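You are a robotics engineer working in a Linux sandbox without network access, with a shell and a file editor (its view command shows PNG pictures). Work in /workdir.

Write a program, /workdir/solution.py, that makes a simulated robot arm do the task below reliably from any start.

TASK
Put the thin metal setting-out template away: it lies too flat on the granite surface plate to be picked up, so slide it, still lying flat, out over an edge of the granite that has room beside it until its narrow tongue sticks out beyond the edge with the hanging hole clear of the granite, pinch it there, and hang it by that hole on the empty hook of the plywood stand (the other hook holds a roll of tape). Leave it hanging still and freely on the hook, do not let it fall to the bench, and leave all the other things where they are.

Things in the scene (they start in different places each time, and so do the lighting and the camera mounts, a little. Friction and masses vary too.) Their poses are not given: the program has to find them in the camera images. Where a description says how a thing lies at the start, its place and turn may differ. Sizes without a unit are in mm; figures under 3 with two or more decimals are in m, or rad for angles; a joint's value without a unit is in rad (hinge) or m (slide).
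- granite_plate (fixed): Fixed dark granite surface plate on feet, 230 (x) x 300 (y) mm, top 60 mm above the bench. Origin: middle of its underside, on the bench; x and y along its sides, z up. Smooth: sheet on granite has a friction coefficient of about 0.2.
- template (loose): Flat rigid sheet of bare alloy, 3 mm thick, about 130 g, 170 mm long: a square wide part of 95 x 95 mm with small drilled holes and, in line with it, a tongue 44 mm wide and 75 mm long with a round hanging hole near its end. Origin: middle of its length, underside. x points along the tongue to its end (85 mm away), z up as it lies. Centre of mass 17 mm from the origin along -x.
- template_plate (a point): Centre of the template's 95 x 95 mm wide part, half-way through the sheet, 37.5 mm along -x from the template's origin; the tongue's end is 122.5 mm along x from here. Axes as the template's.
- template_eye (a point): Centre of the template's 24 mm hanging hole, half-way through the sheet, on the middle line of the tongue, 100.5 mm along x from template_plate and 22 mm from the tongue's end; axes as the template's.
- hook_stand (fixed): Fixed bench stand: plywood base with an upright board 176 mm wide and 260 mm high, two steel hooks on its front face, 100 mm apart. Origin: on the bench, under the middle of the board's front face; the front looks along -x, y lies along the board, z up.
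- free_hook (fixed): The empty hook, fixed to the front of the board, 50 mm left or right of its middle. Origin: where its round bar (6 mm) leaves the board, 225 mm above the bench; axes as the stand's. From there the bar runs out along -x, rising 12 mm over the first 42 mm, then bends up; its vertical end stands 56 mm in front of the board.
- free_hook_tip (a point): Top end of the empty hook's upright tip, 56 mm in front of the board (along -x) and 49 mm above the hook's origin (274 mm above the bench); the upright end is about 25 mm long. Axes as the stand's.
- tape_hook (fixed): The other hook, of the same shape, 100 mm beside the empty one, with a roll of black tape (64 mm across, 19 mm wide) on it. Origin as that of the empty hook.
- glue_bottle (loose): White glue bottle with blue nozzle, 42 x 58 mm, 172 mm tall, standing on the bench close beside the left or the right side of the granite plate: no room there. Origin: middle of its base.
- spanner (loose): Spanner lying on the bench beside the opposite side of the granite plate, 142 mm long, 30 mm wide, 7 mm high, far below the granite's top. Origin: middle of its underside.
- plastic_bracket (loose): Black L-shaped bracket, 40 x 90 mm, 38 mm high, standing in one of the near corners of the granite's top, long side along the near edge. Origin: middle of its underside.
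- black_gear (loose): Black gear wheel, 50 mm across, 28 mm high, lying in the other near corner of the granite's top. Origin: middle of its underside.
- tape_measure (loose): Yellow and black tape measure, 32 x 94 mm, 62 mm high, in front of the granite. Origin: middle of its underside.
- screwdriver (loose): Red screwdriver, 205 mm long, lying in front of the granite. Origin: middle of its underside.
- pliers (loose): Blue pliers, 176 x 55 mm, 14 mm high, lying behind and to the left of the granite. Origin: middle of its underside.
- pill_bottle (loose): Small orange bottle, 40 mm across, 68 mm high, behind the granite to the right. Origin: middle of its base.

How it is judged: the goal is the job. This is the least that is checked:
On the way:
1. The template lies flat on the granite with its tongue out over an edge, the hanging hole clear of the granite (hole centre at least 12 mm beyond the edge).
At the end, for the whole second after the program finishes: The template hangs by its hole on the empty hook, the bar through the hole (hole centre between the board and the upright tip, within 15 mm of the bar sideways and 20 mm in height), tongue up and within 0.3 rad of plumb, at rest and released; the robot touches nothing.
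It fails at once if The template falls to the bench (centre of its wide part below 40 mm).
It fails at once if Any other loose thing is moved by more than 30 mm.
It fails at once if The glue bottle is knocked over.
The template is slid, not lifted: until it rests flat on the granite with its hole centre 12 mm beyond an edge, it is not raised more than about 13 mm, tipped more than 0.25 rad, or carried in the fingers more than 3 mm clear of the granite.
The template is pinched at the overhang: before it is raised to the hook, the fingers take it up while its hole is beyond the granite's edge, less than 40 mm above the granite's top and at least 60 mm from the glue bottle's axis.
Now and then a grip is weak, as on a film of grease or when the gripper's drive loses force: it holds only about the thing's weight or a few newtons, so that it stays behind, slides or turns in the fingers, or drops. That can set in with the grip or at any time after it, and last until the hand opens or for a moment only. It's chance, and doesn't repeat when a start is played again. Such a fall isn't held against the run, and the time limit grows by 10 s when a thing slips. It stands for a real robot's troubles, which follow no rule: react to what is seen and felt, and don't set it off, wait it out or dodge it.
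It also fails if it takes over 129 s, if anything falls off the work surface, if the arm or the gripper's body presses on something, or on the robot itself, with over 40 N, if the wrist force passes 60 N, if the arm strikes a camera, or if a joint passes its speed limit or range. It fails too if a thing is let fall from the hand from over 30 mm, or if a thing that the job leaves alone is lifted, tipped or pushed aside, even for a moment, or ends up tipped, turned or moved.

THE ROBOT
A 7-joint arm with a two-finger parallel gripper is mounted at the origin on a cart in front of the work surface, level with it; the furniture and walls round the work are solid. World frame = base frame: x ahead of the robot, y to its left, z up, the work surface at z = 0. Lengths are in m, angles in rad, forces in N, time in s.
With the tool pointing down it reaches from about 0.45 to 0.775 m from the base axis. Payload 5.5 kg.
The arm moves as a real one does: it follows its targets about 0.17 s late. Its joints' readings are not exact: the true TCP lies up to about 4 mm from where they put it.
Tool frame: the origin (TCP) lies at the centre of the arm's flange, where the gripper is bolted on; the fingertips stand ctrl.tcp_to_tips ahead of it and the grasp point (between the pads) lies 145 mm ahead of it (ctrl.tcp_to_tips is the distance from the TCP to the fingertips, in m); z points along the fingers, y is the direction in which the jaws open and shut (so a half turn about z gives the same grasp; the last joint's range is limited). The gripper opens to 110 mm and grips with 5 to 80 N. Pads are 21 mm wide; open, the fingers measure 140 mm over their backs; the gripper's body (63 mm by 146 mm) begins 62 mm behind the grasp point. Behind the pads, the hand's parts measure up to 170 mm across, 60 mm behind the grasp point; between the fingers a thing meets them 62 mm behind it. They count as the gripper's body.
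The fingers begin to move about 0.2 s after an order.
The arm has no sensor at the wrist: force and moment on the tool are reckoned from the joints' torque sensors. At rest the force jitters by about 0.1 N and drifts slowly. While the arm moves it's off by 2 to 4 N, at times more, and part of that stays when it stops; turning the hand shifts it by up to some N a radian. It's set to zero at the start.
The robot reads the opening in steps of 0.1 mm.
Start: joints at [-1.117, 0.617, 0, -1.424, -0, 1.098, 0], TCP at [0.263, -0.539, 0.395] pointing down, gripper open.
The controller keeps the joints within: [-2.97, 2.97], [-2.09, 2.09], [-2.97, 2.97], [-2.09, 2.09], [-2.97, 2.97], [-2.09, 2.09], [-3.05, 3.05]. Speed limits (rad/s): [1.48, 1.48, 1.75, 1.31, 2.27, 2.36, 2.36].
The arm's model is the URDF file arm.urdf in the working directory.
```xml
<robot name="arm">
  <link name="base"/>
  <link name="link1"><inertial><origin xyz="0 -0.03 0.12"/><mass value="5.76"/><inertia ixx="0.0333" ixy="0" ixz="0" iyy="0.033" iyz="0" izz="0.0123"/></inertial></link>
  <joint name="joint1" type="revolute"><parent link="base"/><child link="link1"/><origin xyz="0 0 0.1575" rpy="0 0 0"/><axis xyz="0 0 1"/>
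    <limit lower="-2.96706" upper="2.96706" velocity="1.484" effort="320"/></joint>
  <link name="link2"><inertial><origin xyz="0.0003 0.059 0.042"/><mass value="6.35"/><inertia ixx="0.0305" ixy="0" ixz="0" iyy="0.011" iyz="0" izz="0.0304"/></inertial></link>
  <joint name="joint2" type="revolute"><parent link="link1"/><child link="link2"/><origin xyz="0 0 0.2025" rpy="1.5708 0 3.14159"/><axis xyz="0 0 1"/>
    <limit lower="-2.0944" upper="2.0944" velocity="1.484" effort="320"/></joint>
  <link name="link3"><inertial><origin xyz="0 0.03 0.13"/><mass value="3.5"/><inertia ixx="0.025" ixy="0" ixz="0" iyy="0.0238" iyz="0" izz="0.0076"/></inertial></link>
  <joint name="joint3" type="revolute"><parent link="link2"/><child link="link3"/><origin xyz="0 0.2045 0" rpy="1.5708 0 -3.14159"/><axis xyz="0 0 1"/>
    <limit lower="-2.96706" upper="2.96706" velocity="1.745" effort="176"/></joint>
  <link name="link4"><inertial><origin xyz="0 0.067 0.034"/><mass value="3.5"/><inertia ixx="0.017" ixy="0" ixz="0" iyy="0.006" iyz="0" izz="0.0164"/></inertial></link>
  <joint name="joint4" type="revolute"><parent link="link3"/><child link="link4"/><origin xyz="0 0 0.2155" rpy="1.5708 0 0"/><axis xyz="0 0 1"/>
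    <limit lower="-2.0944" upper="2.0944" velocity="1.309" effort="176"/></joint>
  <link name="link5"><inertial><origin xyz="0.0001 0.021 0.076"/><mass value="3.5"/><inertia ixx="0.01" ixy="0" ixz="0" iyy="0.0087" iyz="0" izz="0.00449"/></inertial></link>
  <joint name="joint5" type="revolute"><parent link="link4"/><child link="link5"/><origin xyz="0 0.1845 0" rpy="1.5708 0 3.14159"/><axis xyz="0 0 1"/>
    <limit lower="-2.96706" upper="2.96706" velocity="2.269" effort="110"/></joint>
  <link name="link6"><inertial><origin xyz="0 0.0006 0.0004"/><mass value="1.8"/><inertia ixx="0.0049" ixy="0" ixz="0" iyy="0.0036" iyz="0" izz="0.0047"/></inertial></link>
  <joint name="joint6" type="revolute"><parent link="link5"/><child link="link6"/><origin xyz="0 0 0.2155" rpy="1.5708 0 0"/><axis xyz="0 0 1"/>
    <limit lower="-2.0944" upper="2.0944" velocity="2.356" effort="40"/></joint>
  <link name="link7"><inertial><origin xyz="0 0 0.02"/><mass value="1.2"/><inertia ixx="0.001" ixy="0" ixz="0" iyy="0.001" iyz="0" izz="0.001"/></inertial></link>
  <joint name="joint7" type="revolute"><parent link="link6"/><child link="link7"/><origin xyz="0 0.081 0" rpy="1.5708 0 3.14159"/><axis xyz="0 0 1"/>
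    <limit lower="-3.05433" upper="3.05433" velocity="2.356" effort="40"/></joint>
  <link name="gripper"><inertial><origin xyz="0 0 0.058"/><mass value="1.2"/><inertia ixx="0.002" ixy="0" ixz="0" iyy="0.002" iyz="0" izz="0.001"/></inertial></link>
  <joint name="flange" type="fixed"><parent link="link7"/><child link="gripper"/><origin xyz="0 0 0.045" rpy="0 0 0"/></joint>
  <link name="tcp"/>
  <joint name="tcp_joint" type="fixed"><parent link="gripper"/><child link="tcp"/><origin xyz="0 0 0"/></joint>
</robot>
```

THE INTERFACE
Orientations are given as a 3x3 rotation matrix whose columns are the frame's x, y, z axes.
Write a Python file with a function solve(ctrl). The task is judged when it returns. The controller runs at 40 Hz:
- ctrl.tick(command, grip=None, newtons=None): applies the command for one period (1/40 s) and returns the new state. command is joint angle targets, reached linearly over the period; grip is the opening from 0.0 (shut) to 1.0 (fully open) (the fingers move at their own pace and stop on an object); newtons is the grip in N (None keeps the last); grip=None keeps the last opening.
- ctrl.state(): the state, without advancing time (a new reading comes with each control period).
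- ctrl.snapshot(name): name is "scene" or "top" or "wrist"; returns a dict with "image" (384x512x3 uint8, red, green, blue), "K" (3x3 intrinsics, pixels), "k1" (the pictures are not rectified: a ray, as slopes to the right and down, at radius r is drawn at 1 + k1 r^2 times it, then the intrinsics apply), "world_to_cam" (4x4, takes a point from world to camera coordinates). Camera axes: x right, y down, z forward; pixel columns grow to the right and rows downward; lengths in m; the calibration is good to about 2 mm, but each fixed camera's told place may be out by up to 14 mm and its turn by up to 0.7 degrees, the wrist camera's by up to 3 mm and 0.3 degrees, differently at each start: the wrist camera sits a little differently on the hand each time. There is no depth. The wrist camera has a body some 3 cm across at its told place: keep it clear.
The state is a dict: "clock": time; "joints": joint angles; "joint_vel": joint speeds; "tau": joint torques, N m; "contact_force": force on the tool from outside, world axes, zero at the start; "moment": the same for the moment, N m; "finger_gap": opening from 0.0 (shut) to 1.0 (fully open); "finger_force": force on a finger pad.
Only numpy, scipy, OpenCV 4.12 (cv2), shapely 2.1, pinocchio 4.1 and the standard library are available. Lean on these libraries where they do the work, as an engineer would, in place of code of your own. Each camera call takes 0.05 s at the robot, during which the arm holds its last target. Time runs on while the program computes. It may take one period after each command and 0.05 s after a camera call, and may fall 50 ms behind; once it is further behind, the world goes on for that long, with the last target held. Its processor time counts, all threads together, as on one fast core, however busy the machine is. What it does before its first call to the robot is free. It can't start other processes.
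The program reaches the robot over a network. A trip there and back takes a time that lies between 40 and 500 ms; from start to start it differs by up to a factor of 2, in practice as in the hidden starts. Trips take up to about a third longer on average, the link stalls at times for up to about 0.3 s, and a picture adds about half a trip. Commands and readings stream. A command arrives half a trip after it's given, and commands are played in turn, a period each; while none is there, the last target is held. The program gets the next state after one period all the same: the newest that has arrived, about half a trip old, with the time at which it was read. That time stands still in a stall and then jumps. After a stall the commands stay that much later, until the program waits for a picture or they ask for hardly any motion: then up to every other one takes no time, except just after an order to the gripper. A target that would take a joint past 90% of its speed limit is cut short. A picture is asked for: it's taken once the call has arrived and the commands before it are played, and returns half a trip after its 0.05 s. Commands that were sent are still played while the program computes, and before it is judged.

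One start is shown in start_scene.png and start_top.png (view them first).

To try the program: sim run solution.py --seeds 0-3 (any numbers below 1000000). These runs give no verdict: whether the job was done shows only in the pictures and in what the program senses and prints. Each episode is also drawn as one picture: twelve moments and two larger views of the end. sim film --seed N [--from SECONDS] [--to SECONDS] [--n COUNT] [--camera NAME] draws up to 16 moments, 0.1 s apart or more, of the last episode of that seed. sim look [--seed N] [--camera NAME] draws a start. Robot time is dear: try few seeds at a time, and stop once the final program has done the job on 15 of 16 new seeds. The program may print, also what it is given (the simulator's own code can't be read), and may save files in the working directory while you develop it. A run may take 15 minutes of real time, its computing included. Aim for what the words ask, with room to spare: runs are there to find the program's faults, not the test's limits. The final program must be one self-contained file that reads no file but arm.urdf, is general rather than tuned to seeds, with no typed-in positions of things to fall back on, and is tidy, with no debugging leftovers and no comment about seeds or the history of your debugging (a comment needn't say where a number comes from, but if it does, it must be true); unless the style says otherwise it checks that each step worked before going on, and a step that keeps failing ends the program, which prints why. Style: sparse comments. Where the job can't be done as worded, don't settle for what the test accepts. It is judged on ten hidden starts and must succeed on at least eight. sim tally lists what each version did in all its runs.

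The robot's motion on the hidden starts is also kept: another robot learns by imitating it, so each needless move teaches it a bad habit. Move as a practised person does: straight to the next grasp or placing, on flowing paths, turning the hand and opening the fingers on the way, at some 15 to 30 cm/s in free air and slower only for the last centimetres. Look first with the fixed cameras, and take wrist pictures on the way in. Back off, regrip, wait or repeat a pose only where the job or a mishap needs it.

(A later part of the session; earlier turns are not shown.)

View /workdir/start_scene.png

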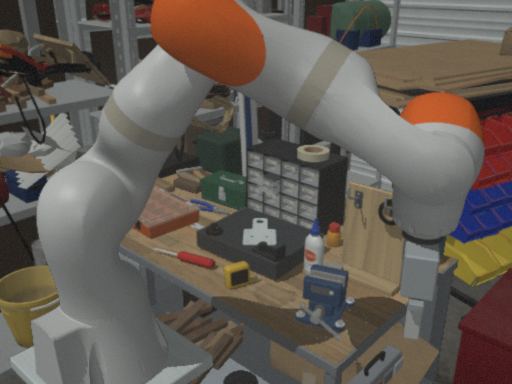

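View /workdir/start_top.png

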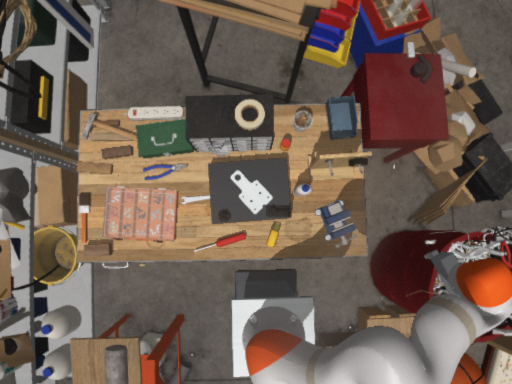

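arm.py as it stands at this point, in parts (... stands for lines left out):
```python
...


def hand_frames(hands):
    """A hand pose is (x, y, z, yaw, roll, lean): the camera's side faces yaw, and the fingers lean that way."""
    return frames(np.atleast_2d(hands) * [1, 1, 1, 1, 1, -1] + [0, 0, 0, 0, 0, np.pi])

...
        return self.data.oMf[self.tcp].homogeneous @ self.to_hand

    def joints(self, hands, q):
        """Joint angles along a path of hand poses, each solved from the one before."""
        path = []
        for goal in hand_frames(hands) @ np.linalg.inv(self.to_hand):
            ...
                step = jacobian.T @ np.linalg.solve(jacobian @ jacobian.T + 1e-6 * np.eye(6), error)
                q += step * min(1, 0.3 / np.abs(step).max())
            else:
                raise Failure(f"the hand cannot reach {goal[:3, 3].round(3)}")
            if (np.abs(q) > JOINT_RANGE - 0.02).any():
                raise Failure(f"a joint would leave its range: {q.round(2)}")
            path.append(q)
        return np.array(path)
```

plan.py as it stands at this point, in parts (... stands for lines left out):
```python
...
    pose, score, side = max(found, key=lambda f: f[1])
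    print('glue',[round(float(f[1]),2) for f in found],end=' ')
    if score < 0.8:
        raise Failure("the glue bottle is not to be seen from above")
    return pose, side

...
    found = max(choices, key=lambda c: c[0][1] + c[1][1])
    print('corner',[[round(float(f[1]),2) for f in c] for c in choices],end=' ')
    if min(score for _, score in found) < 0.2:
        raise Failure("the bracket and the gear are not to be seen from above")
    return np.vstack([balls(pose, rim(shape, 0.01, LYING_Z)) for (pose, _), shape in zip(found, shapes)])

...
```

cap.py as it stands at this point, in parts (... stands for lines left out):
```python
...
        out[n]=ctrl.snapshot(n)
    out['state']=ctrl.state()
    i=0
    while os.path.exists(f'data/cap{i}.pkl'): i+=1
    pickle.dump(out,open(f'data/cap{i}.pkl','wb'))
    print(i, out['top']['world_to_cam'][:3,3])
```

```bash
cd /workdir; cat > solution.py <<'E'
"""Slide the template over an edge of the granite, pinch its tongue and hang it on the empty hook."""
import cv2
import numpy as np
import pinocchio as pin
import shapely
import shapely.affinity
from scipy.interpolate import BSpline
from scipy.optimize import least_squares
from scipy.spatial.transform import Rotation

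cv2.setNumThreads(1)
MM = 1e-3
DEG = np.pi / 180
PERIOD = 1 / 40

# The template's frame has its origin at the eye, half-way through the sheet, and x along the tongue.
SHEET = 3 * MM
EYE_RADIUS = 12 * MM
TONGUE_WIDTH = 44 * MM
PLATE_WIDTH = 95 * MM
PLATE_X = -100.5 * MM
MASS_X = -80 * MM
REAR_X = -148 * MM
OUTLINE = shapely.union(shapely.box(REAR_X, -0.0475, -0.053, 0.0475), shapely.box(-0.06, -0.022, 0.022, 0.022))

GRANITE_HALF = np.array([0.115, 0.15])
GRANITE_TOP = 0.06
SLAB = shapely.box(*-GRANITE_HALF, *GRANITE_HALF)
LYING_Z = GRANITE_TOP + SHEET / 2
HOOK_Z = 0.225
HOOK_LINE = np.array([[0, 0, 0], [-42, 0, 12], [-52, 0, 17], [-56, 0, 24], [-56, 0, 49]]) * MM
BAR_RADIUS = 3 * MM
VICE_HEIGHT = 0.11
WORKSPACE = np.array([[0.35, -0.5], [0.8, 0.5]])

# The hand's frame has the tool's axes and its origin at the grasp point; the camera is on its -x side.
GRASP_REACH = 0.145
WRIST_BACK = 0.271
TIP = 12.5 * MM
FULL_GAP = 0.11
JOINT_RANGE = np.array([2.97, 2.09, 2.97, 2.09, 2.97, 2.09, 3.05])
JOINT_SPEED = np.array([1.48, 1.48, 1.75, 1.31, 2.27, 2.36, 2.36])
SHOULDER = np.array([0, 0, 0.36])
SHORTEST_REACH = 0.42  # shoulder to wrist, just inside the elbow's range
ELBOW = -0.6  # joint 3: an elbow leaning left keeps the wrist off its singularity at the hook


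class Failure(Exception):
    """The job cannot go on."""


# ---------------------------------------------------------------- geometry

def frames(poses):
    """Rows of (x, y, z, yaw, roll, pitch) as 4x4 matrices."""
    poses = np.reshape(poses, (-1, 6))
    T = np.tile(np.eye(4), (len(poses), 1, 1))
    T[:, :3, :3] = Rotation.from_euler("ZXY", poses[:, 3:]).as_matrix()
    T[:, :3, 3] = poses[:, :3]
    return T


def frame(x=0.0, y=0.0, z=0.0, yaw=0.0, roll=0.0, pitch=0.0):
    return frames([x, y, z, yaw, roll, pitch])[0]


def hand_frames(hands):
    """A hand pose is (x, y, z, yaw, roll, lean): the camera's side faces yaw, and the fingers lean that way."""
    return frames(np.multiply(hands, [1, 1, 1, 1, 1, -1]) + [0, 0, 0, 0, 0, np.pi])


def apply(T, points):
    return np.asarray(points) @ T[:3, :3].T + T[:3, 3]


def between(A, B):
    return np.linalg.solve(A, B)


def heading(T):
    return np.arctan2(T[1, 0], T[0, 0])


def flat_pose(T):
    return np.r_[T[:3, 3], heading(T), 0, 0]


def shifted(sheets, x):
    """Flat poses moved along their own x."""
    sheets = np.array(sheets)
    sheets[..., 0] += x * np.cos(sheets[..., 3])
    sheets[..., 1] += x * np.sin(sheets[..., 3])
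    return sheets


def raised(pose, z):
    return pose + np.array([0, 0, z, 0, 0, 0])


def unit(v):
    return v / np.linalg.norm(v, axis=-1, keepdims=True)


def grid(*axes):
    return np.stack(np.meshgrid(*axes, indexing="ij"), -1).reshape(-1, len(axes)).astype(float)


def rim(shape, step, z=0.0):
    xy = shapely.get_coordinates(shapely.line_interpolate_point(shape.boundary, np.arange(0, shape.length, step)))
    return np.c_[xy, np.full(len(xy), z)]


def ring(radius, z, count=8):
    angle = np.arange(count) * 2 * np.pi / count
    return np.c_[radius * np.cos(angle), radius * np.sin(angle), np.full(count, z)]


def curve(*control, samples=30):
    """A smooth path from the first control point to the last that rounds the corners between."""
    degree = min(2, len(control) - 1)
    knots = np.r_[[0] * degree, np.linspace(0, 1, len(control) - degree + 1), [1] * degree]
    return BSpline(knots, np.array(np.broadcast_arrays(*control)), degree)(np.linspace(0, 1, samples))


# ---------------------------------------------------------------- pictures

class View:
    """A picture with its camera, and colour cues that tell the materials apart."""

    def __init__(self, shot):
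        self.K, self.k1 = shot["K"], shot["k1"]
        self.pose = np.linalg.inv(shot["world_to_cam"])
        self.free = np.ones(shot["image"].shape[:2], np.float32)
        self.red, self.green, self.blue = r, g, b = cv2.split(shot["image"].astype(np.float32))
        self.grey = (r + g + b) / 3
        self.cool = b - r
        self.metal = np.clip(2 * b - r, 0, b)
        self.wood = np.clip(((r - b) / (r + b + 20) - 0.06) / 0.08, 0, 1)

    def project(self, points):
        p = apply(np.linalg.inv(self.pose), points)
        slope = p[..., :2] / np.maximum(p[..., 2:], 1e-3)
        radius2 = np.minimum((slope ** 2).sum(-1, keepdims=True), 2.0)
        return slope * (1 + self.k1 * radius2) * self.K.diagonal()[:2] + self.K[:2, 2]

    def hide(self, points):
        cv2.fillConvexPoly(self.free, cv2.convexHull(self.project(points).round().astype(np.int32)), 0)


def sample(image, pixels):
    pixels = np.asarray(pixels, np.float32)
    return cv2.remap(image, pixels.reshape(-1, *pixels.shape[-2:]), None, cv2.INTER_LINEAR).reshape(pixels.shape[:-1])


def search(view, parts, low, high, yaws, step=3 * MM):
    """Best planar pose in a window for parts = [(cue image, points at one height, weight)], and its score."""
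    pad = int(max(np.hypot(*points[:, :2].T).max() for _, points, _ in parts) / step) + 2
    nx, ny = (np.subtract(high, low) / step).astype(int) + 1
    xs, ys = low[0] + step * np.arange(-pad, nx + pad), low[1] + step * np.arange(-pad, ny + pad)
    pixels = {z: view.project(grid(xs, ys, [z])).reshape(len(xs), len(ys), 2) for z in {p[0, 2] for _, p, _ in parts}}
    maps = [sample(cue, pixels[points[0, 2]]) * np.float32(weight / len(points)) for cue, points, weight in parts]
    best, best_score = None, -np.inf
    for yaw in yaws:
        turn = frame(yaw=yaw)
        score = np.zeros((nx, ny), np.float32)
        for cue_map, (_, points, _) in zip(maps, parts):
            for i, j in (apply(turn, points)[:, :2] / step).round().astype(int) + pad:
                score += cue_map[i:i + nx, j:j + ny]
        i, j = np.unravel_index(score.argmax(), score.shape)
        if score[i, j] > best_score:
            best, best_score = frame(xs[i + pad], ys[j + pad], 0, yaw), score[i, j]
    return best, best_score


# An edge model maps the camera's place in a thing's frame to rows of (point, tangent, outward direction).

def edge(start, end, outward, count):
    start, end = np.asarray(start, float), np.asarray(end, float)
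    points = start + np.outer((np.arange(count) + 0.5) / count, end - start)
    return np.stack(np.broadcast_arrays(points, unit(end - start), np.asarray(outward, float)), 1)


def template_edges(camera):
    radial = ring(1, 0, 28)
    rows = [np.stack([EYE_RADIUS * radial, np.cross([0, 0, 1], radial), -radial], 1),
            edge((0.022, -0.012, 0), (0.022, 0.012, 0), (1, 0, 0), 8)]
    for s in (-1, 1):
        rows += [edge((-0.045, s * 0.022, 0), (0.012, s * 0.022, 0), (0, s, 0), 18),
                 edge((-0.053, s * 0.03, 0), (-0.053, s * 0.04, 0), (1, 0, 0), 4),
                 edge((-0.14, s * 0.0475, 0), (-0.061, s * 0.0475, 0), (0, s, 0), 22),
                 edge((REAR_X, s * 0.009, 0), (REAR_X, s * 0.04, 0), (-1, 0, 0), 7)]
    rows = np.concatenate(rows)
    wall_seen = ((camera - rows[:, 0]) * rows[:, 2]).sum(1) > 0
    rows[:, 0, 2] = np.where(wall_seen, -1, 1) * np.sign(camera[2]) * SHEET / 2
    return rows


def granite_edges(camera):
    rows = []
    for normal in np.array([[1.0, 0], [0, 1], [-1, 0], [0, -1]]):
        middle, along = normal * GRANITE_HALF, normal[::-1] * (GRANITE_HALF - 0.01)
        if (camera[:2] - middle) @ normal < 0:
            rows.append(edge((*(middle - along), GRANITE_TOP), (*(middle + along), GRANITE_TOP), (*normal, 0), 40))
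    return np.concatenate(rows)


def bar_edges(camera, line, counts):
    rows = []
    for start, end, count in zip(line, line[1:], counts):
        side = unit(np.cross(end - start, camera - start))
        rows += [edge(start + s * BAR_RADIUS * side, end + s * BAR_RADIUS * side, s * side, count) for s in (-1, 1)]
    sight = unit(camera - end)
    for angle in np.linspace(0.2, np.pi - 0.2, 8):
        out = np.cos(angle) * side + np.sin(angle) * np.cross(sight, side)
        rows.append([[end + BAR_RADIUS * out, np.cross(sight, out), out]])
    return np.concatenate(rows)


def pad_edges(gap):
    rows = []
    for s in (-1, 1):
        face, back, w = s * gap / 2, s * (gap / 2 + 3 * MM), 10.5 * MM
        rows += [edge((-w, back, -TIP), (-w, back, TIP), (-1, 0, 0), 10),
                 edge((-w, back, -TIP), (w, back, -TIP), (0, s, 0), 10),
                 edge((w, face, -TIP), (w, face, TIP), (1, 0, 0), 10),
                 edge((-w, face, TIP), (w, face, TIP), (0, -s, 0), 10),
                 edge((-w, face, TIP), (-w, back, TIP), (0, 0, 1), 2),
                 edge((w, face, -TIP), (w, back, -TIP), (1, 0, 0), 2)]
    return np.concatenate(rows)


def image_edges(view, model, pose):
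    """The model's edge points in its own frame, with their pixels and outward image normals."""
    rows = model(between(pose, view.pose)[:3, 3])
    pixels, ahead, outside = (view.project(apply(pose, rows[:, 0] + offset))
                              for offset in (0, MM * rows[:, 1], MM * rows[:, 2]))
    normals = unit(ahead - pixels)[:, ::-1] * [1, -1]
    normals *= np.where((normals * (outside - pixels)).sum(1) < 0, -1, 1)[:, None]
    return rows[:, 0], pixels, normals


def edge_steps(view, cue, pixels, normals):
    """How much the cue falls outwards across each pixel, and whether the view of it is clear."""
    clear = sample(view.free, pixels - 2 * normals) * sample(view.free, pixels + 2 * normals) > 0.99
    return (sample(cue, pixels - 0.75 * normals) - sample(cue, pixels + 0.75 * normals)) * clear, clear


def best_start(view, cue, model, pose, changes):
    """The pose, among the given changes of it, whose edges the picture supports best."""
    points, _, normals = image_edges(view, model, pose)
    trials = pose @ frames(changes)
    pixels = view.project(points @ trials[:, :3, :3].transpose(0, 2, 1) + trials[:, None, :3, 3])
    steps, _ = edge_steps(view, cv2.GaussianBlur(cue, (0, 0), 1.2), pixels, normals)
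    return trials[np.clip(steps, -15, 30).sum(1).argmax()]


def fit(view, cue, model, prior, sigma, start=None, spans=(6, 3, 2)):
    """Fit a model's edges to a picture; sigma (x, y, z, yaw, roll, pitch) is in the prior's frame.

    Returns the pose and the share of the edge points in plain view that were matched.
    """
    sigma = np.r_[sigma, 0.3]
    loose = np.flatnonzero(sigma)

    def unpack(x):
        values = np.zeros(7)
        values[loose] = x * sigma[loose]
        return prior @ frame(*values[:6]), values[6]

    def errors(x):
        pose, bloom = unpack(x)
        return ((view.project(apply(pose, points)) - found) * normals).sum(1) + bloom

    x, pose = np.zeros(len(loose)), prior if start is None else start
    for span in spans:
        offsets = np.arange(-span, span + 0.1, 0.25)
        points, pixels, normals = image_edges(view, model, pose)
        steps, clear = edge_steps(view, cue, pixels[:, None] + offsets[:, None] * normals[:, None], normals[:, None])
        peak = (steps * (1 - 0.4 * (offsets / span) ** 2)).argmax(1)
        height = steps[np.arange(len(peak)), peak]
        visible = clear[:, len(offsets) // 2]
        good = visible & (height > 12)
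        if good.sum() < 12:
            return pose, 0.0
        crest = (np.maximum(steps - 0.6 * height[:, None], 0) * (np.abs(offsets - offsets[peak, None]) < 1.6))[good]
        points, normals = points[good], normals[good]
        found = pixels[good] + (crest @ offsets / crest.sum(1))[:, None] * normals
        x = least_squares(lambda x: np.r_[errors(x), 0.5 * x], x, loss="cauchy" if span < spans[0] else "soft_l1",
                          f_scale=max(0.6, span / 6), ftol=1e-3, max_nfev=12).x
        pose = unpack(x)[0]
    return pose, (np.abs(errors(x)) < 1).sum() / visible.sum()


# ---------------------------------------------------------------- finding things

def balls(pose, points, radius=0.0):
    """Obstacles are rows of (x, y, z, radius)."""
    points = apply(pose, points)
    return np.c_[points, np.full(len(points), radius)]


def find_granite(top):
    stone = (1 - top.wood) * (top.grey > 25)
    parts = [(stone, rim(SLAB.buffer(-0.008), 0.03, GRANITE_TOP), 1),
             (top.wood, rim(SLAB.buffer(0.008), 0.03, GRANITE_TOP), 1)]
    pose, score = search(top, parts, *WORKSPACE, np.arange(-0.4, 0.41, 0.08), 6 * MM)
    pose, share = fit(top, top.cool, granite_edges, pose, (0.02, 0.02, 0, 0.1, 0, 0), spans=(3, 1.5))
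    if score < 1.5 or share < 0.5:
        raise Failure("the granite plate is not to be seen from above")
    return pose


def find_template(top, low, high, z):
    """The template's pose where it lies flat in a window, or None."""
    shine = np.minimum(top.metal / 220, 1)
    body = shapely.affinity.translate(OUTLINE, 0.063)
    parts = [(shine, rim(body.buffer(-0.006), 0.02, z), 1), (shine, rim(body.buffer(0.007), 0.02, z), -1)]
    pose, score = search(top, parts, low, high, np.arange(-np.pi, np.pi, 6 * DEG), 4 * MM)
    pose, share = fit(top, top.metal, template_edges, pose @ frame(0.063, 0, z), (0.01, 0.01, 0, 0.1, 0, 0), spans=(2, 1.5))
    return pose if score > 0.25 and share > 0.5 else None


def find_hook(top):
    """The empty hook's pose and its side of the board (+1 for left)."""
    black = np.clip((55 - top.grey) / 20, 0, 1) * (1 - top.wood)
    steel = np.clip((top.metal - 50) / 70, 0, 1)
    plank = top.wood * np.minimum(top.grey / 170, 1)
    found = []
    for side in (-1, 1):
        y = side * 0.05
        parts = [(black, grid([-0.014, -0.02], -y + np.linspace(-0.022, 0.022, 5), [0.232]), 1),
                 (steel, grid(np.linspace(-0.045, -0.009, 7), [y], [0.232]), 1),
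                 (steel, grid(np.linspace(-0.045, -0.009, 4), [y - 0.009, y + 0.009], [0.232]), -1),
                 (steel, grid([-0.04, -0.046], [-y], [0.232]), 0.4),
                 (plank, grid([0.004, 0.01], np.linspace(-0.082, 0.082, 8), [0.26]), 1),
                 (top.grey / 200, grid([-0.004], np.linspace(-0.03, 0.03, 4), [0.26]), -0.4)]
        pose, _ = search(top, parts, *WORKSPACE, np.arange(-0.3, 0.31, 0.1), 4 * MM)
        yaws = heading(pose) + np.arange(-0.1, 0.11, 0.02)
        found.append((*search(top, parts, pose[:2, 3] - 0.01, pose[:2, 3] + 0.01, yaws, 1.5 * MM), side))
    pose, score, side = max(found, key=lambda f: f[1])
    if score < 1.8:
        raise Failure("the hook stand is not to be seen from above")
    return pose @ frame(0, side * 0.05, HOOK_Z), side


def find_glue(top, granite):
    """The glue bottle as obstacles, and its side of the granite (+1 for left)."""
    nozzle = np.clip(((top.blue - top.green) / (top.blue + top.green + 20) - 0.12) / 0.15, 0, 1)
    parts = [(nozzle, ring(0.01, 0.14), 1), (nozzle, ring(0.022, 0.14), -1), (1 - top.wood, ring(0.016, 0.06), 0.5)]
    found = []
    for side in (-1, 1):
        middle = apply(granite, [0, side * (GRANITE_HALF[1] + 0.05), 0])[:2]
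        found.append((*search(top, parts, middle - [0.12, 0.05], middle + [0.12, 0.05], [0], 2 * MM), side))
    pose, score, side = max(found, key=lambda f: f[1])
    if score < 0.9:
        raise Failure("the glue bottle is not to be seen from above")
    slices = (0.04, 0.029), (0.06, 0.029), (0.08, 0.029), (0.1, 0.026), (0.133, 0.016), (0.152, 0.009), (0.165, 0.007)
    return np.vstack([balls(pose, [[0, 0, z]], radius) for z, radius in slices]), side


def find_bracket_and_gear(top, granite):
    stone = np.median(sample(top.grey, top.project(apply(granite, rim(SLAB.buffer(-0.015), 0.01, GRANITE_TOP)))))
    dark = np.clip(2.5 * (0.9 - top.grey / stone), 0, 1)
    things = ((shapely.box(-0.02, -0.045, 0.02, 0.045), 0.004, np.arange(-0.2, 0.21, 0.05), 0.038),
              (shapely.Point(0, 0).buffer(0.025), 0.008, np.zeros(1), 0.028))
    choices = []
    for sides in (-1, 1), (1, -1):
        found = []
        for (shape, inset, yaws, _), side in zip(things, sides):
            middle = apply(granite, [-0.08, side * 0.105, 0])[:2]
            parts = [(dark, rim(shape.buffer(-inset), 0.008, 0.07), 1), (dark, rim(shape.buffer(0.003), 0.008, 0.07), -1)]
            found.append(search(top, parts, middle - 0.035, middle + 0.035, heading(granite) + yaws, 1.5 * MM))
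        choices.append(found)
    found = max(choices, key=lambda c: c[0][1] + c[1][1])
    if min(score for _, score in found) < 0.2:
        raise Failure("the bracket and the gear are not to be seen from above")
    return np.vstack([balls(pose, rim(shape, step, z)) for (pose, _), (shape, _, _, height) in zip(found, things)
                      for step, z in ((0.01, LYING_Z), (0.02, GRANITE_TOP + height))])


def find_pill_bottle(top, granite):
    cap = np.clip((top.red - 2 * top.green) / 40, 0, 1)
    corner = apply(granite, [GRANITE_HALF[0] + 0.07, -GRANITE_HALF[1], 0])[:2]
    pose, score = search(top, [(cap, ring(0.012, 0.068), 1), (cap, ring(0.028, 0.068), -1)], corner - 0.1, corner + 0.1, [0])
    return balls(pose, [[0, 0, 0.055]], 0.022) if score > 0.4 else np.empty((0, 4))


def find_vice(top):
    """The top of every bulky blue thing on the bench, taken to be as high as the vice."""
    blue = cv2.morphologyEx((top.cool > 0.18 * (top.red + top.blue + 20)).astype(np.uint8), cv2.MORPH_CLOSE, np.ones((5, 5)))
    _, labels, stats, _ = cv2.connectedComponentsWithStats(blue)
    bulk = np.zeros(labels.shape, np.float32)
    for label in np.flatnonzero(stats[1:, cv2.CC_STAT_AREA] > 400) + 1:
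        cv2.fillConvexPoly(bulk, cv2.convexHull(cv2.findNonZero((labels == label).astype(np.uint8))), 1)
    points = grid(*(np.arange(low, high, 0.012) for low, high in WORKSPACE.T), [VICE_HEIGHT])
    solid = sample(bulk, top.project([points, points * [1, 1, 0.2]])).min(0) > 0.5
    return balls(frame(z=-0.006), points[solid], 0.006)


def hook_balls(hook):
    line = shapely.LineString(HOOK_LINE[:, ::2])
    xz = shapely.get_coordinates(shapely.line_interpolate_point(line, np.linspace(0, 1, 9), normalized=True))
    return balls(hook, np.insert(xz, 1, 0, axis=1), BAR_RADIUS)


class Scene:
    """Where the things that stay put are, as the top camera shows them and the wrist camera corrects them."""

    def __init__(self, top):
        self.granite = find_granite(top)
        self.hook, self.hook_side = find_hook(top)
        glue, glue_side = find_glue(top, self.granite)
        self.free_side = -glue_side
        self.clutter = np.vstack([glue, find_bracket_and_gear(top, self.granite),
                                  find_pill_bottle(top, self.granite), find_vice(top)])
        self.top_error = np.eye(4)

    def correct(self, change):
        self.granite, self.hook, self.top_error = change @ self.granite, change @ self.hook, change @ self.top_error
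        self.clutter[:, :3] = apply(change, self.clutter[:, :3])

    def hook_edges(self, camera):
        other = HOOK_LINE[1:] - [0, self.hook_side * 0.1, 0]
        return np.concatenate([bar_edges(camera, HOOK_LINE, (16, 3, 2, 8)), bar_edges(camera, other, (2, 2, 5))])

    def obstacles(self, with_hook=True):
        other = self.hook @ frame(y=-self.hook_side * 0.1)
        board = grid([0], -self.hook_side * 0.05 + np.linspace(-0.088, 0.088, 12), np.arange(0.035, -0.17, -0.018))
        tape = ring(0.023, 0, 12)[:, ::-1] + [-0.016, 0, -0.015]
        behind = grid([GRANITE_HALF[0] + 0.045], np.arange(-0.1, 0.2, 0.02), [LYING_Z, 0.15, 0.2, 0.25])
        parts = [self.clutter, balls(self.hook, board), hook_balls(other), balls(other, tape, 0.012),
                 balls(self.granite, behind, 0.01)]
        return np.vstack(parts + [hook_balls(self.hook)] * with_hook)

    def overhang(self, sheets, x=0.0, y=0.0):
        """How far a point of the flat template lies beyond the free edge."""
        points = (between(self.granite, frames(sheets)) @ [x, y, 0, 1])[:, :2]
        return self.free_side * points[:, 1] - GRANITE_HALF[1]


# ---------------------------------------------------------------- planning

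# Solids are rounded boxes: rows of (centre, half size, rounding).
TEMPLATE_SOLIDS = np.array([[-100.5, 0, 0, 43.5, 43.5, 0, 4], [-15.5, 0, 0, 34.5, 19, 0, 3]]) * MM
PINCH_X = -20 * MM
PINCH_GAP = 58 * MM
SKIM = 1.2 * MM  # fingertips above the surface when they hold the edges of the lying sheet
# The eye's way along the hook (x, z), the sheet's slope, and the shares of twist and roll in use.
THREAD = np.array([[-56, 60, 40, 0.6, 1], [-56, 42, 40, 0.6, 1], [-55.5, 26, 44, 0.6, 1], [-51.5, 16.5, 56, 0.65, 1],
                   [-44, 11, 73, 0.8, 1], [-38, 8, 87, 0.95, 0.7], [-37, 6, 89, 1, 0]]) * [MM, MM, DEG, 1, 1]


def hand_solids(gap):
    y = gap / MM / 2
    return np.array([[0, y + 7.5, -25, 11, 7.5, 37.5, 0], [0, -y - 7.5, -25, 11, 7.5, 37.5, 0],
                     [0, 0, -103.5, 31.5, max(73, y + 30), 41.5, 0], [-76, 4, -125, 10, 10, 10, 8],
                     [0, 0, -188, 0, 0, 0, 56], [0, 0, -271, 0, 0, 0, 80]]) * MM


def clearance(poses, solids, obstacles):
    """For each pose (4x4) of the solids, their least distance from the obstacles, up to 5 cm."""
    least = np.full(len(poses), 0.05)
    for solid in solids:
        centres = poses[:, :3, :3] @ solid[:3] + poses[:, :3, 3]
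        reach = np.linalg.norm(solid[3:6]) + solid[6] + 0.05
        close = obstacles[((obstacles[:, :3] > centres.min(0) - reach) & (obstacles[:, :3] < centres.max(0) + reach)).all(1)]
        if len(close):
            axes = poses[:, :3, :3].transpose(2, 0, 1).astype(np.float32)
            local = axes @ close[:, :3].T.astype(np.float32) - (axes * centres).sum(2, keepdims=True).astype(np.float32)
            beyond = np.abs(local) - solid[3:6, None, None].astype(np.float32)
            distance = np.sqrt((np.maximum(beyond, 0) ** 2).sum(0)) + np.minimum(beyond.max(0), 0)
            least = np.minimum(least, (distance - close[:, 3].astype(np.float32)).min(1) - solid[6])
    return least


def hand_clearance(hands, gap, obstacles):
    """Clearance of the hand, the wrist and the forearm's fork to the right of the wrist."""
    T = hand_frames(hands)
    wrist = T[:, :3, 3] - WRIST_BACK * T[:, :3, 2]
    bearing = np.arctan2(wrist[:, 1], wrist[:, 0]) + ELBOW / 2
    forearm = np.c_[np.cos(bearing), np.sin(bearing), np.full(len(T), -0.7)]
    fork = T.copy()
    fork[:, :3, 3] = wrist + 0.055 * unit(np.cross(T[:, :3, 2], forearm))
    least = np.minimum(clearance(T, hand_solids(gap), obstacles), clearance(fork, np.array([[0, 0, 0, 0, 0, 0, 0.055]]), obstacles))
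    reachable = np.linalg.norm(wrist - SHOULDER, axis=1) > SHORTEST_REACH
    return np.where(reachable, least, -1.0).reshape(np.shape(hands)[:-1])


def sheet_clearance(sheets, obstacles):
    return clearance(frames(sheets), TEMPLATE_SOLIDS, obstacles).reshape(np.shape(sheets)[:-1])


class Grip:
    """How the template sits in the hand: the eye in the hand's frame, and the hand's lean towards the tongue's end."""

    def __init__(self, eye, lean):
        self.eye, self.lean = np.asarray(eye), lean

    @classmethod
    def at(cls, x, depth, lean=0.0):
        """Held at x along the sheet, which crosses the pads `depth` ahead of their middle."""
        return cls([x * np.cos(lean), 0, depth + x * np.sin(lean)], lean)

    def sheet_in_hand(self):
        return frame(*self.eye, 0, 0, np.pi - self.lean)

    def hands(self, sheets):
        hands = np.multiply(sheets, [1, 1, 1, 1, 1, -1]) - [0, 0, 0, 0, 0, self.lean]
        hands[..., :3] -= (hand_frames(hands)[:, :3, :3] @ self.eye).reshape(hands[..., :3].shape)
        return hands


def pinch_grip(lean):
    return Grip.at(PINCH_X, 2 * MM, lean)


def skim_grip(x):
    return Grip.at(x, TIP + SKIM - SHEET / 2)


def threading(hook, twist, roll):
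    """Control poses of the template from above the hook's tip to just above its bar; one column per twist and roll."""
    x, z, slope, twist_share, roll_share = THREAD.T[:, :, None]
    eye = apply(hook, np.stack([x, 0 * x, z], -1))
    return np.stack(np.broadcast_arrays(*eye.transpose(2, 0, 1), heading(hook) + twist * twist_share, roll * roll_share, -slope), -1)


def plan_hang(scene, grip):
    """The threading that keeps best clear and in reach with the least twist and roll, and its clearance."""
    twist, roll = grid(np.arange(0, 33, 4) * DEG, np.array([0, -12, -24]) * DEG).T
    control = threading(scene.hook, twist, roll)
    sheets = curve(*control, samples=9)
    room = np.minimum(hand_clearance(grip.hands(sheets), PINCH_GAP, scene.obstacles()),
                      sheet_clearance(sheets, scene.obstacles(with_hook=False))).min(0)
    best = (np.minimum(room, 0.014) - 0.004 * (twist - roll)).argmax()
    return control[:, best], room[best]


def pinch_room(scene, sheets, lean):
    """Clearance for a pinch of the overhanging tongue, coming down from a little above."""
    hands = pinch_grip(lean).hands(sheets)
    return hand_clearance(np.stack([hands, raised(hands, 0.03)]), PINCH_GAP, scene.obstacles()).min(0)


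def finger_room(scene, sheets):
    """How far beyond the granite's edge the open fingers stand at the pinch."""
    return np.minimum(*(scene.overhang(sheets, PINCH_X - 0.014, s * (PINCH_GAP / 2 + 0.015)) for s in (-1, 1)))


def plan_overhang(scene):
    """Where to leave the template at the free edge, and how far to lean the hand to pinch it there."""
    x, skew = grid(np.arange(-0.01, 0.066, 0.005), np.arange(0, 0.46, 0.15)).T
    side, zero = scene.free_side, np.zeros(len(x))
    plates = np.c_[apply(scene.granite, np.c_[x, zero, zero + LYING_Z]), heading(scene.granite) + side * (np.pi / 2 + skew), zero, zero]
    sheets = shifted(plates, -PLATE_X)
    sheets[:, :3] += np.outer(0.008 - finger_room(scene, sheets), side * scene.granite[:3, 1])
    obstacles = scene.obstacles()
    common = np.minimum(sheet_clearance(sheets, obstacles), hand_clearance(skim_grip(-0.072).hands(sheets), FULL_GAP, obstacles))
    options = []
    for lean in np.array([0, 10, 20]) * DEG:
        room = np.minimum(common, pinch_room(scene, sheets, lean))
        hang_room = plan_hang(scene, pinch_grip(lean))[1]
        merit = np.minimum(room, 0.022) + min(hang_room, 0.012) + 0.012 * lean - 0.004 * skew - 0.02 * x
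        options.append((merit.max(), room[merit.argmax()], sheets[merit.argmax()], lean))
    _, room, sheet, lean = max(options, key=lambda option: option[0])
    if room < 0:
        raise Failure("there is no room for the hand beside the granite's free edge")
    return sheet, lean


def plan_slide(scene, sheet, goal):
    """How to hold the lying template, the opening to come down with, and its path over the granite."""
    obstacles = scene.obstacles()
    holds = (skim_grip(-0.072), PLATE_WIDTH), (skim_grip(-0.033), TONGUE_WIDTH)
    grip, width = max(holds, key=lambda hold: min(0.008, hand_clearance(hold[0].hands(sheet), hold[1] + 0.012, obstacles)))
    start, end = shifted(sheet, PLATE_X), shifted(goal, PLATE_X)
    ahead, across, early, along, late = grid([0, 0.02, 0.04], [-0.025, 0, 0.025], [0.03, 0.3], [0.2, 0.6], [0.55, 0.9]).T
    first, second = np.tile(start, (2, len(ahead), 1))
    first[:, :3] += np.c_[ahead, across] @ scene.granite[:3, :2].T
    first[:, 3] += early * (end[3] - start[3])
    second[:, :3] = first[:, :3] + along[:, None] * (end[:3] - first[:, :3])
    second[:, :3] += np.outer((end[:3] - second[:, :3]) @ scene.granite[:3, 0], scene.granite[:3, 0]) * 0.6
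    second[:, 3] += late * (end[3] - start[3])
    plates = curve(start, first, second, end, samples=20)
    sheets = shifted(plates, -PLATE_X)
    room = np.minimum(sheet_clearance(sheets, obstacles), hand_clearance(grip.hands(sheets), width, obstacles))
    travel = np.r_[[0 * ahead], np.linalg.norm(np.diff(plates[..., :2], axis=0), axis=2).cumsum(0)]
    shortfall = np.maximum(np.minimum(room[0] + 0.4 * travel, 0.015) - room, 0).max(0)
    best = (10 * shortfall + travel[-1]).argmin()
    if room[:, best].min() < min(room[0, 0] - 0.002, 0):
        raise Failure("there is no clear way to slide the template to the edge")
    return grip, width, sheets[:, best]


def plan_carry(scene, grip, start, goal):
    """A path for the template up from the granite and across to a pose in front of the hook."""
    back, inward, height, front = grid([0, 0.03, 0.06], [0, 0.05], [-0.06, 0.02], [0, 0.05]).T
    first, second = np.tile(start, (len(back), 1)), np.tile(goal, (len(back), 1))
    first[:, :2] -= np.c_[back, inward * scene.free_side]
    first[:, 2] = goal[2] + height
    first[:, 3:] += 0.25 * (goal - start)[3:]
    second[:, :3] += 0.3 * (start - goal)[:3] * [1, 1, 0] + np.outer(front, [-1, 0, 0]) + [0, 0, 0.01]
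    second[:, 3:] -= 0.25 * (goal - start)[3:]
    sheets = curve(start, first, second, goal, samples=20)
    obstacles = scene.obstacles()
    room = np.minimum(sheet_clearance(sheets, obstacles), hand_clearance(grip.hands(sheets), TONGUE_WIDTH, obstacles))
    travel = np.linalg.norm(np.diff(sheets[..., :3], axis=0), axis=2).cumsum(0)
    shortfall = np.maximum(np.minimum(room[0] + 0.15 * travel, 0.025) - room[1:], 0).max(0)
    best = (10 * shortfall + travel[-1]).argmin()
    if room[:, best].min() < min(room[0, 0] - 0.002, 0):
        raise Failure("there is no clear way to carry the template to the hook")
    return sheets[:, best]


# ---------------------------------------------------------------- the arm

class Kinematics:
    def __init__(self):
        self.model = pin.buildModelFromUrdf("arm.urdf")
        self.data = self.model.createData()
        self.tcp = self.model.getFrameId("tcp")
        self.to_hand = frame(z=GRASP_REACH)

    def hand(self, q):
        pin.framesForwardKinematics(self.model, self.data, q)
        return self.data.oMf[self.tcp].homogeneous @ self.to_hand

    def joints(self, hands, q):
        """Joint angles along a path of hand poses, each solved from the one before."""
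        path = []
        for goal, elbow in zip(hand_frames(hands) @ np.linalg.inv(self.to_hand), np.linspace(q[2], ELBOW, len(hands))):
            q = np.r_[q[:2], elbow, q[3:]]
            for _ in range(40):
                jacobian = pin.computeFrameJacobian(self.model, self.data, q, self.tcp, pin.LOCAL_WORLD_ALIGNED)
                jacobian[:, 2] = 0
                now = pin.updateFramePlacement(self.model, self.data, self.tcp)
                error = np.concatenate([goal[:3, 3] - now.translation, pin.log3(goal[:3, :3] @ now.rotation.T)])
                if np.abs(error).max() < 2e-5:
                    break
                step = jacobian.T @ np.linalg.solve(jacobian @ jacobian.T + 1e-6 * np.eye(6), error)
                q += step * min(1, 0.3 / np.abs(step).max())
            else:
                raise Failure(f"the hand cannot reach {goal[:3, 3].round(3)}")
            if (np.abs(q) > JOINT_RANGE - 0.005).any():
                raise Failure(f"a joint would leave its range: {q.round(2)}")
            path.append(q)
        return np.array(path)


def timed(path, seconds, blend):
    """Commands along a joint path whose steps take at least the given times, with all changes of speed eased."""
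    seconds = np.maximum(seconds, (np.abs(np.diff(path, axis=0)) / (0.7 * JOINT_SPEED)).max(1))
    clock = np.r_[0, np.cumsum(seconds + 1e-9)]
    window = np.hanning(int(blend / PERIOD) + 2)[1:-1]
    ticks = np.pad(np.linspace(0, clock[-1], int(clock[-1] / PERIOD) + 2), (len(window) - 2, len(window) - 1), "edge")
    return np.column_stack([np.convolve(np.interp(ticks, clock, joint), window / window.sum(), "valid") for joint in path.T])


class Arm:
    def __init__(self, ctrl):
        self.kinematics = Kinematics()
        self.ctrl = ctrl
        self.state = ctrl.state()
        self.q = np.array(self.state["joints"])
        self.pose = self.hand_pose(self.q)
        self.order = {}
        self.mount_told = self.mount = None

    @property
    def gap(self):
        return self.state["finger_gap"] * FULL_GAP

    def hand_pose(self, q):
        T = self.kinematics.hand(q) @ frame(pitch=np.pi)
        return np.r_[T[:3, 3], Rotation.from_matrix(T[:3, :3]).as_euler("ZXY") * [1, 1, -1]]

    def fingers(self, gap=None, newtons=None):
        """An order for the gripper, sent with the next command."""
        self.order = {"grip": None if gap is None else min(gap / FULL_GAP, 1.0), "newtons": newtons}

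    def tick(self, q):
        self.q = q
        self.state = self.ctrl.tick(q, **self.order)
        self.order = {}

    def wait(self, seconds, until=lambda: False):
        for _ in range(round(seconds / PERIOD)):
            self.tick(self.q)
            if until():
                return True
        return False

    def move(self, *legs, blend=0.4, stop=None):
        """Follow legs of (hand poses, speed) as one flowing motion; False if `stop` cut it short."""
        hands = np.vstack([self.pose] + [path for path, _ in legs])
        speeds = np.concatenate([np.full(len(path), speed) for path, speed in legs])
        steps = np.diff(hands, axis=0)
        lengths = np.maximum(np.linalg.norm(steps[:, :3], axis=1), 0.06 * np.linalg.norm(steps[:, 3:], axis=1))
        for q in timed(self.kinematics.joints(hands, self.q), lengths / speeds, blend):
            step = q - self.q
            self.tick(q)
            if stop and stop():
                for share in np.linspace(0.8, 0, 5):
                    self.tick(self.q + share * step)
                self.pose = self.hand_pose(self.q)
                return False
        self.pose = hands[-1]
        return True

    def close_on(self, width, newtons):
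        """Close the fingers; True if they come to rest on something of that width."""
        self.fingers(0.0, newtons)
        readings = []

        def settled():
            readings.append((self.state["clock"], self.gap))
            recent = [gap for clock, gap in readings if clock > readings[-1][0] - 0.09]
            return self.gap < width - 0.004 or self.gap < width + 0.003 and len(recent) > 2 and np.ptp(recent) < 0.0002

        self.wait(3.0, settled)
        return abs(self.gap - width) < 0.003

    def open_to(self, gap, clear):
        """Open the fingers and wait until they have passed the opening `clear`."""
        self.fingers(gap, 20)
        if not self.wait(3.0, lambda: self.gap > clear):
            raise Failure("the fingers do not open")

    def calibrate_camera(self):
        """At rest, place the wrist camera on the hand by its picture of the pads."""
        view = View(self.ctrl.snapshot("wrist"))
        hand = self.kinematics.hand(self.q)
        pads = pad_edges(self.gap)
        shifts = np.arange(-4, 4.1, 1) * MM
        start = best_start(view, -view.grey, lambda _: pads, hand, grid(shifts, shifts, shifts[::2], [0], [0], [0]))
        seen, share = fit(view, -view.grey, lambda _: pads, hand, (0.003, 0.003, 0.003, 0, 0, 0), start, spans=(3, 2))
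        if share < 0.4:
            raise Failure("the wrist camera does not show the pads")
        self.mount_told, self.mount = between(hand, view.pose), between(seen, view.pose)

    def look(self, settle=0.1):
        """A wrist picture with the gripper masked out; its `hand` is where the hand stood."""
        self.wait(settle)
        view = View(self.ctrl.snapshot("wrist"))
        self.state = self.ctrl.state()
        view.hand = view.pose @ np.linalg.inv(self.mount_told)
        view.pose = view.hand @ self.mount
        for s in (-1, 1):
            view.hide(apply(view.hand, grid([-0.012, 0.012], s * (self.gap / 2 + np.array([0, 0.016])), [-0.07, TIP + MM])))
        view.hide(apply(view.hand, grid([-0.033, 0.03], [-0.085, 0.085], [-0.071])))
        view.free[:3] = view.free[:, :3] = view.free[:, -3:] = 0
        return view


# ---------------------------------------------------------------- the job

def report(*args):
    print(*[np.round(a, 4) if isinstance(a, (float, np.ndarray, np.floating)) else a for a in args])


class Job:
    def __init__(self, ctrl):
        self.arm = Arm(ctrl)
        self.ctrl = ctrl

    def run(self):
        arm = self.arm
        top = View(self.ctrl.snapshot("top"))
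        scene = self.scene = Scene(top)
        centre = scene.granite[:2, 3]
        seen = find_template(top, centre - 0.1, centre + 0.1, LYING_Z)
        arm.calibrate_camera()
        report("mount", between(arm.mount_told, arm.mount)[:3, 3], arm.state["clock"])

        hover = raised(skim_grip(-0.1).hands(flat_pose(seen)), 0.075)
        arm.fingers(PLATE_WIDTH + 0.012)
        above = hover + 0.1 * (arm.pose - hover)
        above[2] = arm.pose[2]
        middle = arm.pose + 0.5 * (hover - arm.pose)
        middle[[0, 2]] = 0.45, arm.pose[2]
        arm.move((curve(arm.pose, middle, above, hover), 0.3), blend=0.6)
        view = arm.look()
        shifts = np.arange(-0.04, 0.041, 0.002)
        start = best_start(view, view.metal, template_edges, seen, grid(shifts, shifts, [0], [0], [0], [0]))
        sheet, share = fit(view, view.metal, template_edges, start, (0.01, 0.01, 0.005, 0.05, 0.003, 0.003))
        report("sheet", sheet[:3, 3], heading(sheet), share, (sheet - seen)[:3, 3])
        sheet = flat_pose(sheet)
        scene.correct(frames(sheet)[0] @ np.linalg.inv(seen))
        granite, share = fit(view, view.cool, granite_edges, scene.granite, (0.003, 0.003, 0, 0.015, 0, 0), spans=(8, 4, 2))
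        report("granite", flat_pose(granite), flat_pose(between(scene.granite, granite)), share)
        scene.correct(granite @ np.linalg.inv(scene.granite))
        report("hook", flat_pose(scene.hook), scene.hook_side, scene.free_side)

        goal, lean = plan_overhang(scene)
        grip, width, sheets = plan_slide(scene, sheet, goal)
        report("goal", goal, lean, width, arm.state["clock"])
        hands = grip.hands(sheets)
        arm.move((curve(arm.pose, raised(hands[0], 0.04), raised(hands[0], 0.012)), 0.18), (curve(raised(hands[0], 0.012), hands[0]), 0.03))
        f0 = arm.state["contact_force"]
        ok = arm.close_on(width, 6)
        report("held", ok, arm.gap, arm.state["contact_force"] - f0, arm.state["clock"])
        arm.move((hands, 0.1))
        report("slid", arm.gap, arm.state["clock"])
        arm.open_to(width + 0.012, width + 0.002)
        grip = pinch_grip(lean)
        over = raised(grip.hands(goal), 0.04)
        arm.move((curve(arm.pose, raised(arm.pose, 0.035), over), 0.15))
        view = arm.look()
        arm.fingers(PINCH_GAP)
        sheet, share = fit(view, view.metal, template_edges, frames(goal)[0], (0.01, 0.01, 0.002, 0.05, 0, 0), spans=(10, 4, 2))
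        sheet = flat_pose(sheet)
        report("at edge", sheet - goal, share, scene.overhang(sheet), finger_room(scene, sheet))
        arm.wait(2, lambda: arm.gap < 0.09)
        arm.move((curve(arm.pose, grip.hands(sheet)), 0.07))
        ok = arm.close_on(TONGUE_WIDTH, 30)
        report("pinched", ok, arm.gap, arm.state["finger_force"], arm.state["clock"])
        arm.move((curve(arm.pose, raised(arm.pose, 0.03)), 0.1))
        self.in_hand(arm.look(0), grip)

        control, room = plan_hang(scene, grip)
        before = control[0] + np.r_[scene.hook[:3, :3] @ [-0.05, 0.03, 0.035], 0, 0, 0]
        arm.move((grip.hands(plan_carry(scene, grip, raised(sheet, 0.03), before)), 0.25), blend=0.6)
        view = arm.look()
        grip = self.in_hand(view, grip)
        shifts = np.arange(-0.012, 0.0121, 0.001)
        start = best_start(view, view.metal, scene.hook_edges, scene.hook, grid(shifts, shifts, [0], [-0.06, -0.03, 0, 0.03, 0.06], [0], [0]))
        hook, share = fit(view, view.metal, scene.hook_edges, scene.hook, (0.01, 0.01, 0.002, 0.06, 0, 0), start, spans=(4, 2))
        report("hook", flat_pose(between(scene.hook, hook)), share, arm.state["clock"])
        scene.hook = hook
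        control, room = plan_hang(scene, grip)
        report("thread", control[-2], room)
        arm.fingers(newtons=15)
        first = grip.hands(control[0])
        arm.move((curve(arm.pose, raised(first, 0.02), first), 0.1), (grip.hands(curve(*control)), 0.04), blend=0.3)
        view = arm.look()
        self.in_hand(view, grip)
        hook, share = fit(view, view.metal, scene.hook_edges, scene.hook, (0.002, 0.002, 0.002, 0.02, 0, 0))
        report("hook", flat_pose(between(scene.hook, hook)), share, arm.state["clock"])
        arm.fingers(newtons=5)
        f0 = arm.state["contact_force"]
        for k in range(6):
            arm.move((curve(arm.pose, raised(arm.pose, -0.001)), 0.01), blend=0.1)
            arm.wait(0.6)
            report(k, arm.state["contact_force"] - f0)
            if arm.state["contact_force"][2] - f0[2] > 2:
                break
        arm.open_to(PINCH_GAP, TONGUE_WIDTH + 0.006)
        away = arm.pose - np.r_[0.06 * hand_frames(arm.pose)[0, :3, 2] * [1, 1, 0], 0, 0, 0] + [0, 0, 0.06, 0, 0, -0.55]
        arm.move((curve(arm.pose, away), 0.12))
        hung = frames(raised(control[-1], -0.004))[0]
        for k in range(10):
            view = arm.look()
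            pose, share = fit(view, view.metal, template_edges, hung, (0.005, 0.005, 0.01, 0.1, 0.1, 0.1), spans=(14, 6, 3, 2))
            report(arm.state["clock"], between(scene.hook, pose)[:3, 3], Rotation.from_matrix(between(hung, pose)[:3, :3]).as_rotvec(), share)

    def in_hand(self, view, grip):
        prior = view.hand @ grip.sheet_in_hand()
        pose, share = fit(view, view.metal, template_edges, prior, (0.003, 0.001, 0.002, 0.01, 0.01, 0.05))
        local = between(view.hand, pose)
        found = Grip(local[:3, 3], np.arctan2(-local[2, 0], -local[0, 0]))
        report("in hand", found.eye - grip.eye, (found.lean - grip.lean) / DEG, share, self.arm.gap, self.arm.state["finger_force"])
        return found


def solve(ctrl):
    try:
        Job(ctrl).run()
    except Failure as failure:
        print("Stopped:", failure)
E
cat > t7.py <<'E'
from solution import *
import util,time,sys
np.set_printoptions(precision=2,suppress=True,linewidth=190)
k=Kinematics()
class C:
    def __init__(s,d): s.d=d
    def state(s): return s.d['state']
    def snapshot(s,n): return s.d[n]
for i in range(12):
    d=util.load(f'data/cap{i}.pkl'); t=[time.process_time()]
    top=View(d['top']); sc=Scene(top); c=sc.granite[:2,3]; T=find_template(top,c-.1,c+.1,LYING_Z); t.append(time.process_time())
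    arm=Arm(C(d)); arm.calibrate_camera(); t.append(time.process_time())
    goal,lean=plan_overhang(sc); t.append(time.process_time())
    g,w,sh=plan_slide(sc,flat_pose(T),goal); t.append(time.process_time())
    grip=pinch_grip(lean); ctl,room=plan_hang(sc,grip); t.append(time.process_time())
    before = ctl[0] + np.r_[sc.hook[:3, :3] @ [-0.05, 0.03, 0.035], 0, 0, 0]
    ca=plan_carry(sc,grip,raised(goal,.03),before); t.append(time.process_time())
    ob=sc.obstacles()
    print(i,'t',np.diff(t),'mount',between(arm.mount_told,arm.mount)[:3,3]*1e3,'hook',flat_pose(sc.hook)[[0,1,3]])
    print('   side',sc.free_side,'lean',round(lean/DEG),'yaw',round(goal[3],2),'com',sc.overhang(goal,MASS_X)*1e3,'pinch',pinch_room(sc,goal[None],lean)*1e3,'w',w,'slide',(sheet_clearance(sh,ob)[[0,1,2]]*1e3),np.round([sheet_clearance(sh,ob).min()*1e3,hand_clearance(g.hands(sh),w,ob).min()*1e3]),
      'carry',np.round([sheet_clearance(ca,ob).min()*1e3,hand_clearance(grip.hands(ca),.044,ob).min()*1e3]),'hang',round(room*1e3),(ctl[-1,3]-heading(sc.hook))/DEG,ctl[0,4]/DEG)
    H=np.vstack([curve(arm.pose,g.hands(sh[0])),g.hands(sh),grip.hands(ca),grip.hands(curve(*ctl))])
    Q0=k.joints(H[:30],arm.q); Q=k.joints(H[30:],Q0[-1]); print('   qmax',np.abs(Q).max(0),'q6min',np.abs(Q[:,5]).min().round(2),'end',Q[-1])
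E
python t7.py
```

```text
0 t [0.64 0.06 0.05 0.1  0.02 0.03] mount [2.62 0.33 1.63] hook [ 0.67 -0.14 -0.06]
   side -1 lean 20 yaw -1.91 com [-14.28] pinch [24.9] w 0.095 slide [-0.22  4.88  8.87] [-0. 32.] carry [50. 25.] hang 16 12.0 0.0
   qmax [0.67 0.9  0.6  2.06 2.46 1.14 2.55] q6min 0.52 end [ 0.07  0.81 -0.6  -2.06  2.46  1.14 -2.55]
1 t [0.2  0.04 0.04 0.09 0.02 0.06] mount [-0.33 -0.13  1.89] hook [ 0.62 -0.21  0.06]
   side 1 lean 20 yaw 1.44 com [-38.] pinch [47.] w 0.095 slide [19.07 25.83 28.93] [19. 29.] carry [44. 47.] hang 2 12.000000000000002 0.0
   qmax [0.76 1.15 0.6  2.03 2.14 1.33 2.56] q6min 0.71 end [-0.2   0.82 -0.6  -2.02  2.14  1.33 -2.56]
2 t [0.16 0.03 0.05 0.11 0.02 0.04] mount [ 0.23 -0.48  0.51] hook [ 0.69 -0.33 -0.04]
   side -1 lean 0 yaw -1.48 com [-38.] pinch [25.79] w 0.095 slide [21.57 21.59 21.9 ] [21. 23.] carry [42. 27.] hang 16 0.0 0.0
   qmax [0.51 1.12 0.6  1.84 2.72 1.51 2.53] q6min 0.52 end [-0.24  1.12 -0.6  -1.79  2.72  1.51 -2.53]
3 t [0.16 0.03 0.04 0.17 0.02 0.05] mount [0.53 1.43 2.74] hook [ 0.65 -0.27  0.12]
   side -1 lean 20 yaw -2.09 com [-14.28] pinch [8.01] w 0.095 slide [17.83 18.04 16.74] [14. 13.] carry [23.  8.] hang 22 0.0 0.0
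   qmax [0.6  0.93 0.6  1.92 2.24 1.23 2.48] q6min 0.76 end [-0.23  0.86 -0.6  -1.92  2.24  1.23 -2.48]
4 t [0.19 0.03 0.04 0.07 0.02 0.04] mount [ 0.54  2.79 -0.54] hook [ 0.62 -0.16  0.  ]
   side -1 lean 20 yaw -2.13 com [-14.28] pinch [14.71] w 0.095 slide [7.34 8.02 9.7 ] [ 7. 18.] carry [38. 15.] hang 8 24.0 0.0
   qmax [0.61 0.87 0.6  2.05 2.06 1.38 2.57] q6min 0.69 end [-0.15  0.82 -0.6  -2.02  2.06  1.38 -2.57]
5 t [0.29 0.04 0.06 0.07 0.03 0.04] mount [-0.09  3.93  0.83] hook [ 0.66 -0.18  0.  ]
   side -1 lean 0 yaw -1.54 com [-38.] pinch [18.68] w 0.095 slide [0.47 3.88 6.73] [ 0. 25.] carry [28. 18.] hang 15 16.0 0.0
   qmax [0.54 1.09 0.6  2.04 2.52 1.73 2.62] q6min 0.45 end [-0.13  1.09 -0.6  -1.94  2.52  1.73 -2.61]
6 t [0.22 0.04 0.06 0.04 0.02 0.04] mount [-0.3   0.95  3.57] hook [ 0.67 -0.29  0.06]
   side 1 lean 20 yaw 1.56 com [-38.] pinch [47.] w 0.095 slide [18.51 18.65 18.81] [16. 24.] carry [44. 42.] hang 22 0.0 0.0
   qmax [0.82 1.07 0.6  1.87 2.29 1.22 2.44] q6min 0.73 end [-0.22  0.88 -0.6  -1.87  2.29  1.17 -2.44]
7 t [0.16 0.03 0.04 0.03 0.02 0.04] mount [1.41 1.32 2.16] hook [ 0.64 -0.22  0.06]
   side 1 lean 20 yaw 1.51 com [-38.] pinch [47.] w 0.095 slide [11.7  13.53 15.06] [12. 21.] carry [42. 47.] hang 15 0.0 0.0
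   qmax [0.78 1.14 0.6  2.05 2.4  1.25 2.54] q6min 0.63 end [-0.09  0.81 -0.6  -2.05  2.4   1.17 -2.54]
8 t [0.16 0.03 0.05 0.07 0.03 0.05] mount [1.7  0.67 1.95] hook [ 0.68 -0.29 -0.06]
   side -1 lean 20 yaw -2.05 com [-14.28] pinch [21.98] w 0.095 slide [ 8.74 11.87 14.59] [ 9. 18.] carry [35. 22.] hang 22 0.0 0.0
   qmax [0.55 0.97 0.6  1.91 2.45 1.16 2.46] q6min 0.63 end [-0.14  0.87 -0.6  -1.91  2.45  1.07 -2.46]
9 t [0.15 0.03 0.05 0.05 0.02 0.04] mount [-0.58  1.38  2.2 ] hook [ 0.68 -0.21  0.12]
   side -1 lean 20 yaw -1.96 com [-14.28] pinch [25.37] w 0.095 slide [26.14 25.95 25.65] [16. 16.] carry [43. 29.] hang 22 0.0 0.0
   qmax [0.61 0.96 0.6  1.94 2.35 1.22 2.48] q6min 0.68 end [-0.09  0.86 -0.6  -1.94  2.35  1.15 -2.48]
10 t [0.14 0.03 0.04 0.03 0.02 0.04] mount [ 2.5   0.32 -0.37] hook [ 0.66 -0.21 -0.02]
   side 1 lean 20 yaw 1.48 com [-38.] pinch [47.] w 0.095 slide [ 8.33  8.96 10.6 ] [ 8. 29.] carry [45. 40.] hang 16 0.0 0.0
   qmax [0.81 1.12 0.6  2.06 2.53 1.27 2.55] q6min 0.55 end [-0.02  0.81 -0.6  -2.06  2.53  1.1  -2.55]
11 t [0.17 0.02 0.04 0.04 0.02 0.03] mount [-0.25 -0.4  -0.14] hook [ 0.65 -0.22  0.  ]
   side -1 lean 20 yaw -1.81 com [-22.94] pinch [22.21] w 0.095 slide [11.72 11.9  12.95] [12. 32.] carry [48. 33.] hang 22 0.0 0.0
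   qmax [0.58 0.88 0.6  2.05 2.48 1.17 2.54] q6min 0.58 end [-0.05  0.81 -0.6  -2.05  2.48  1.12 -2.54]
```

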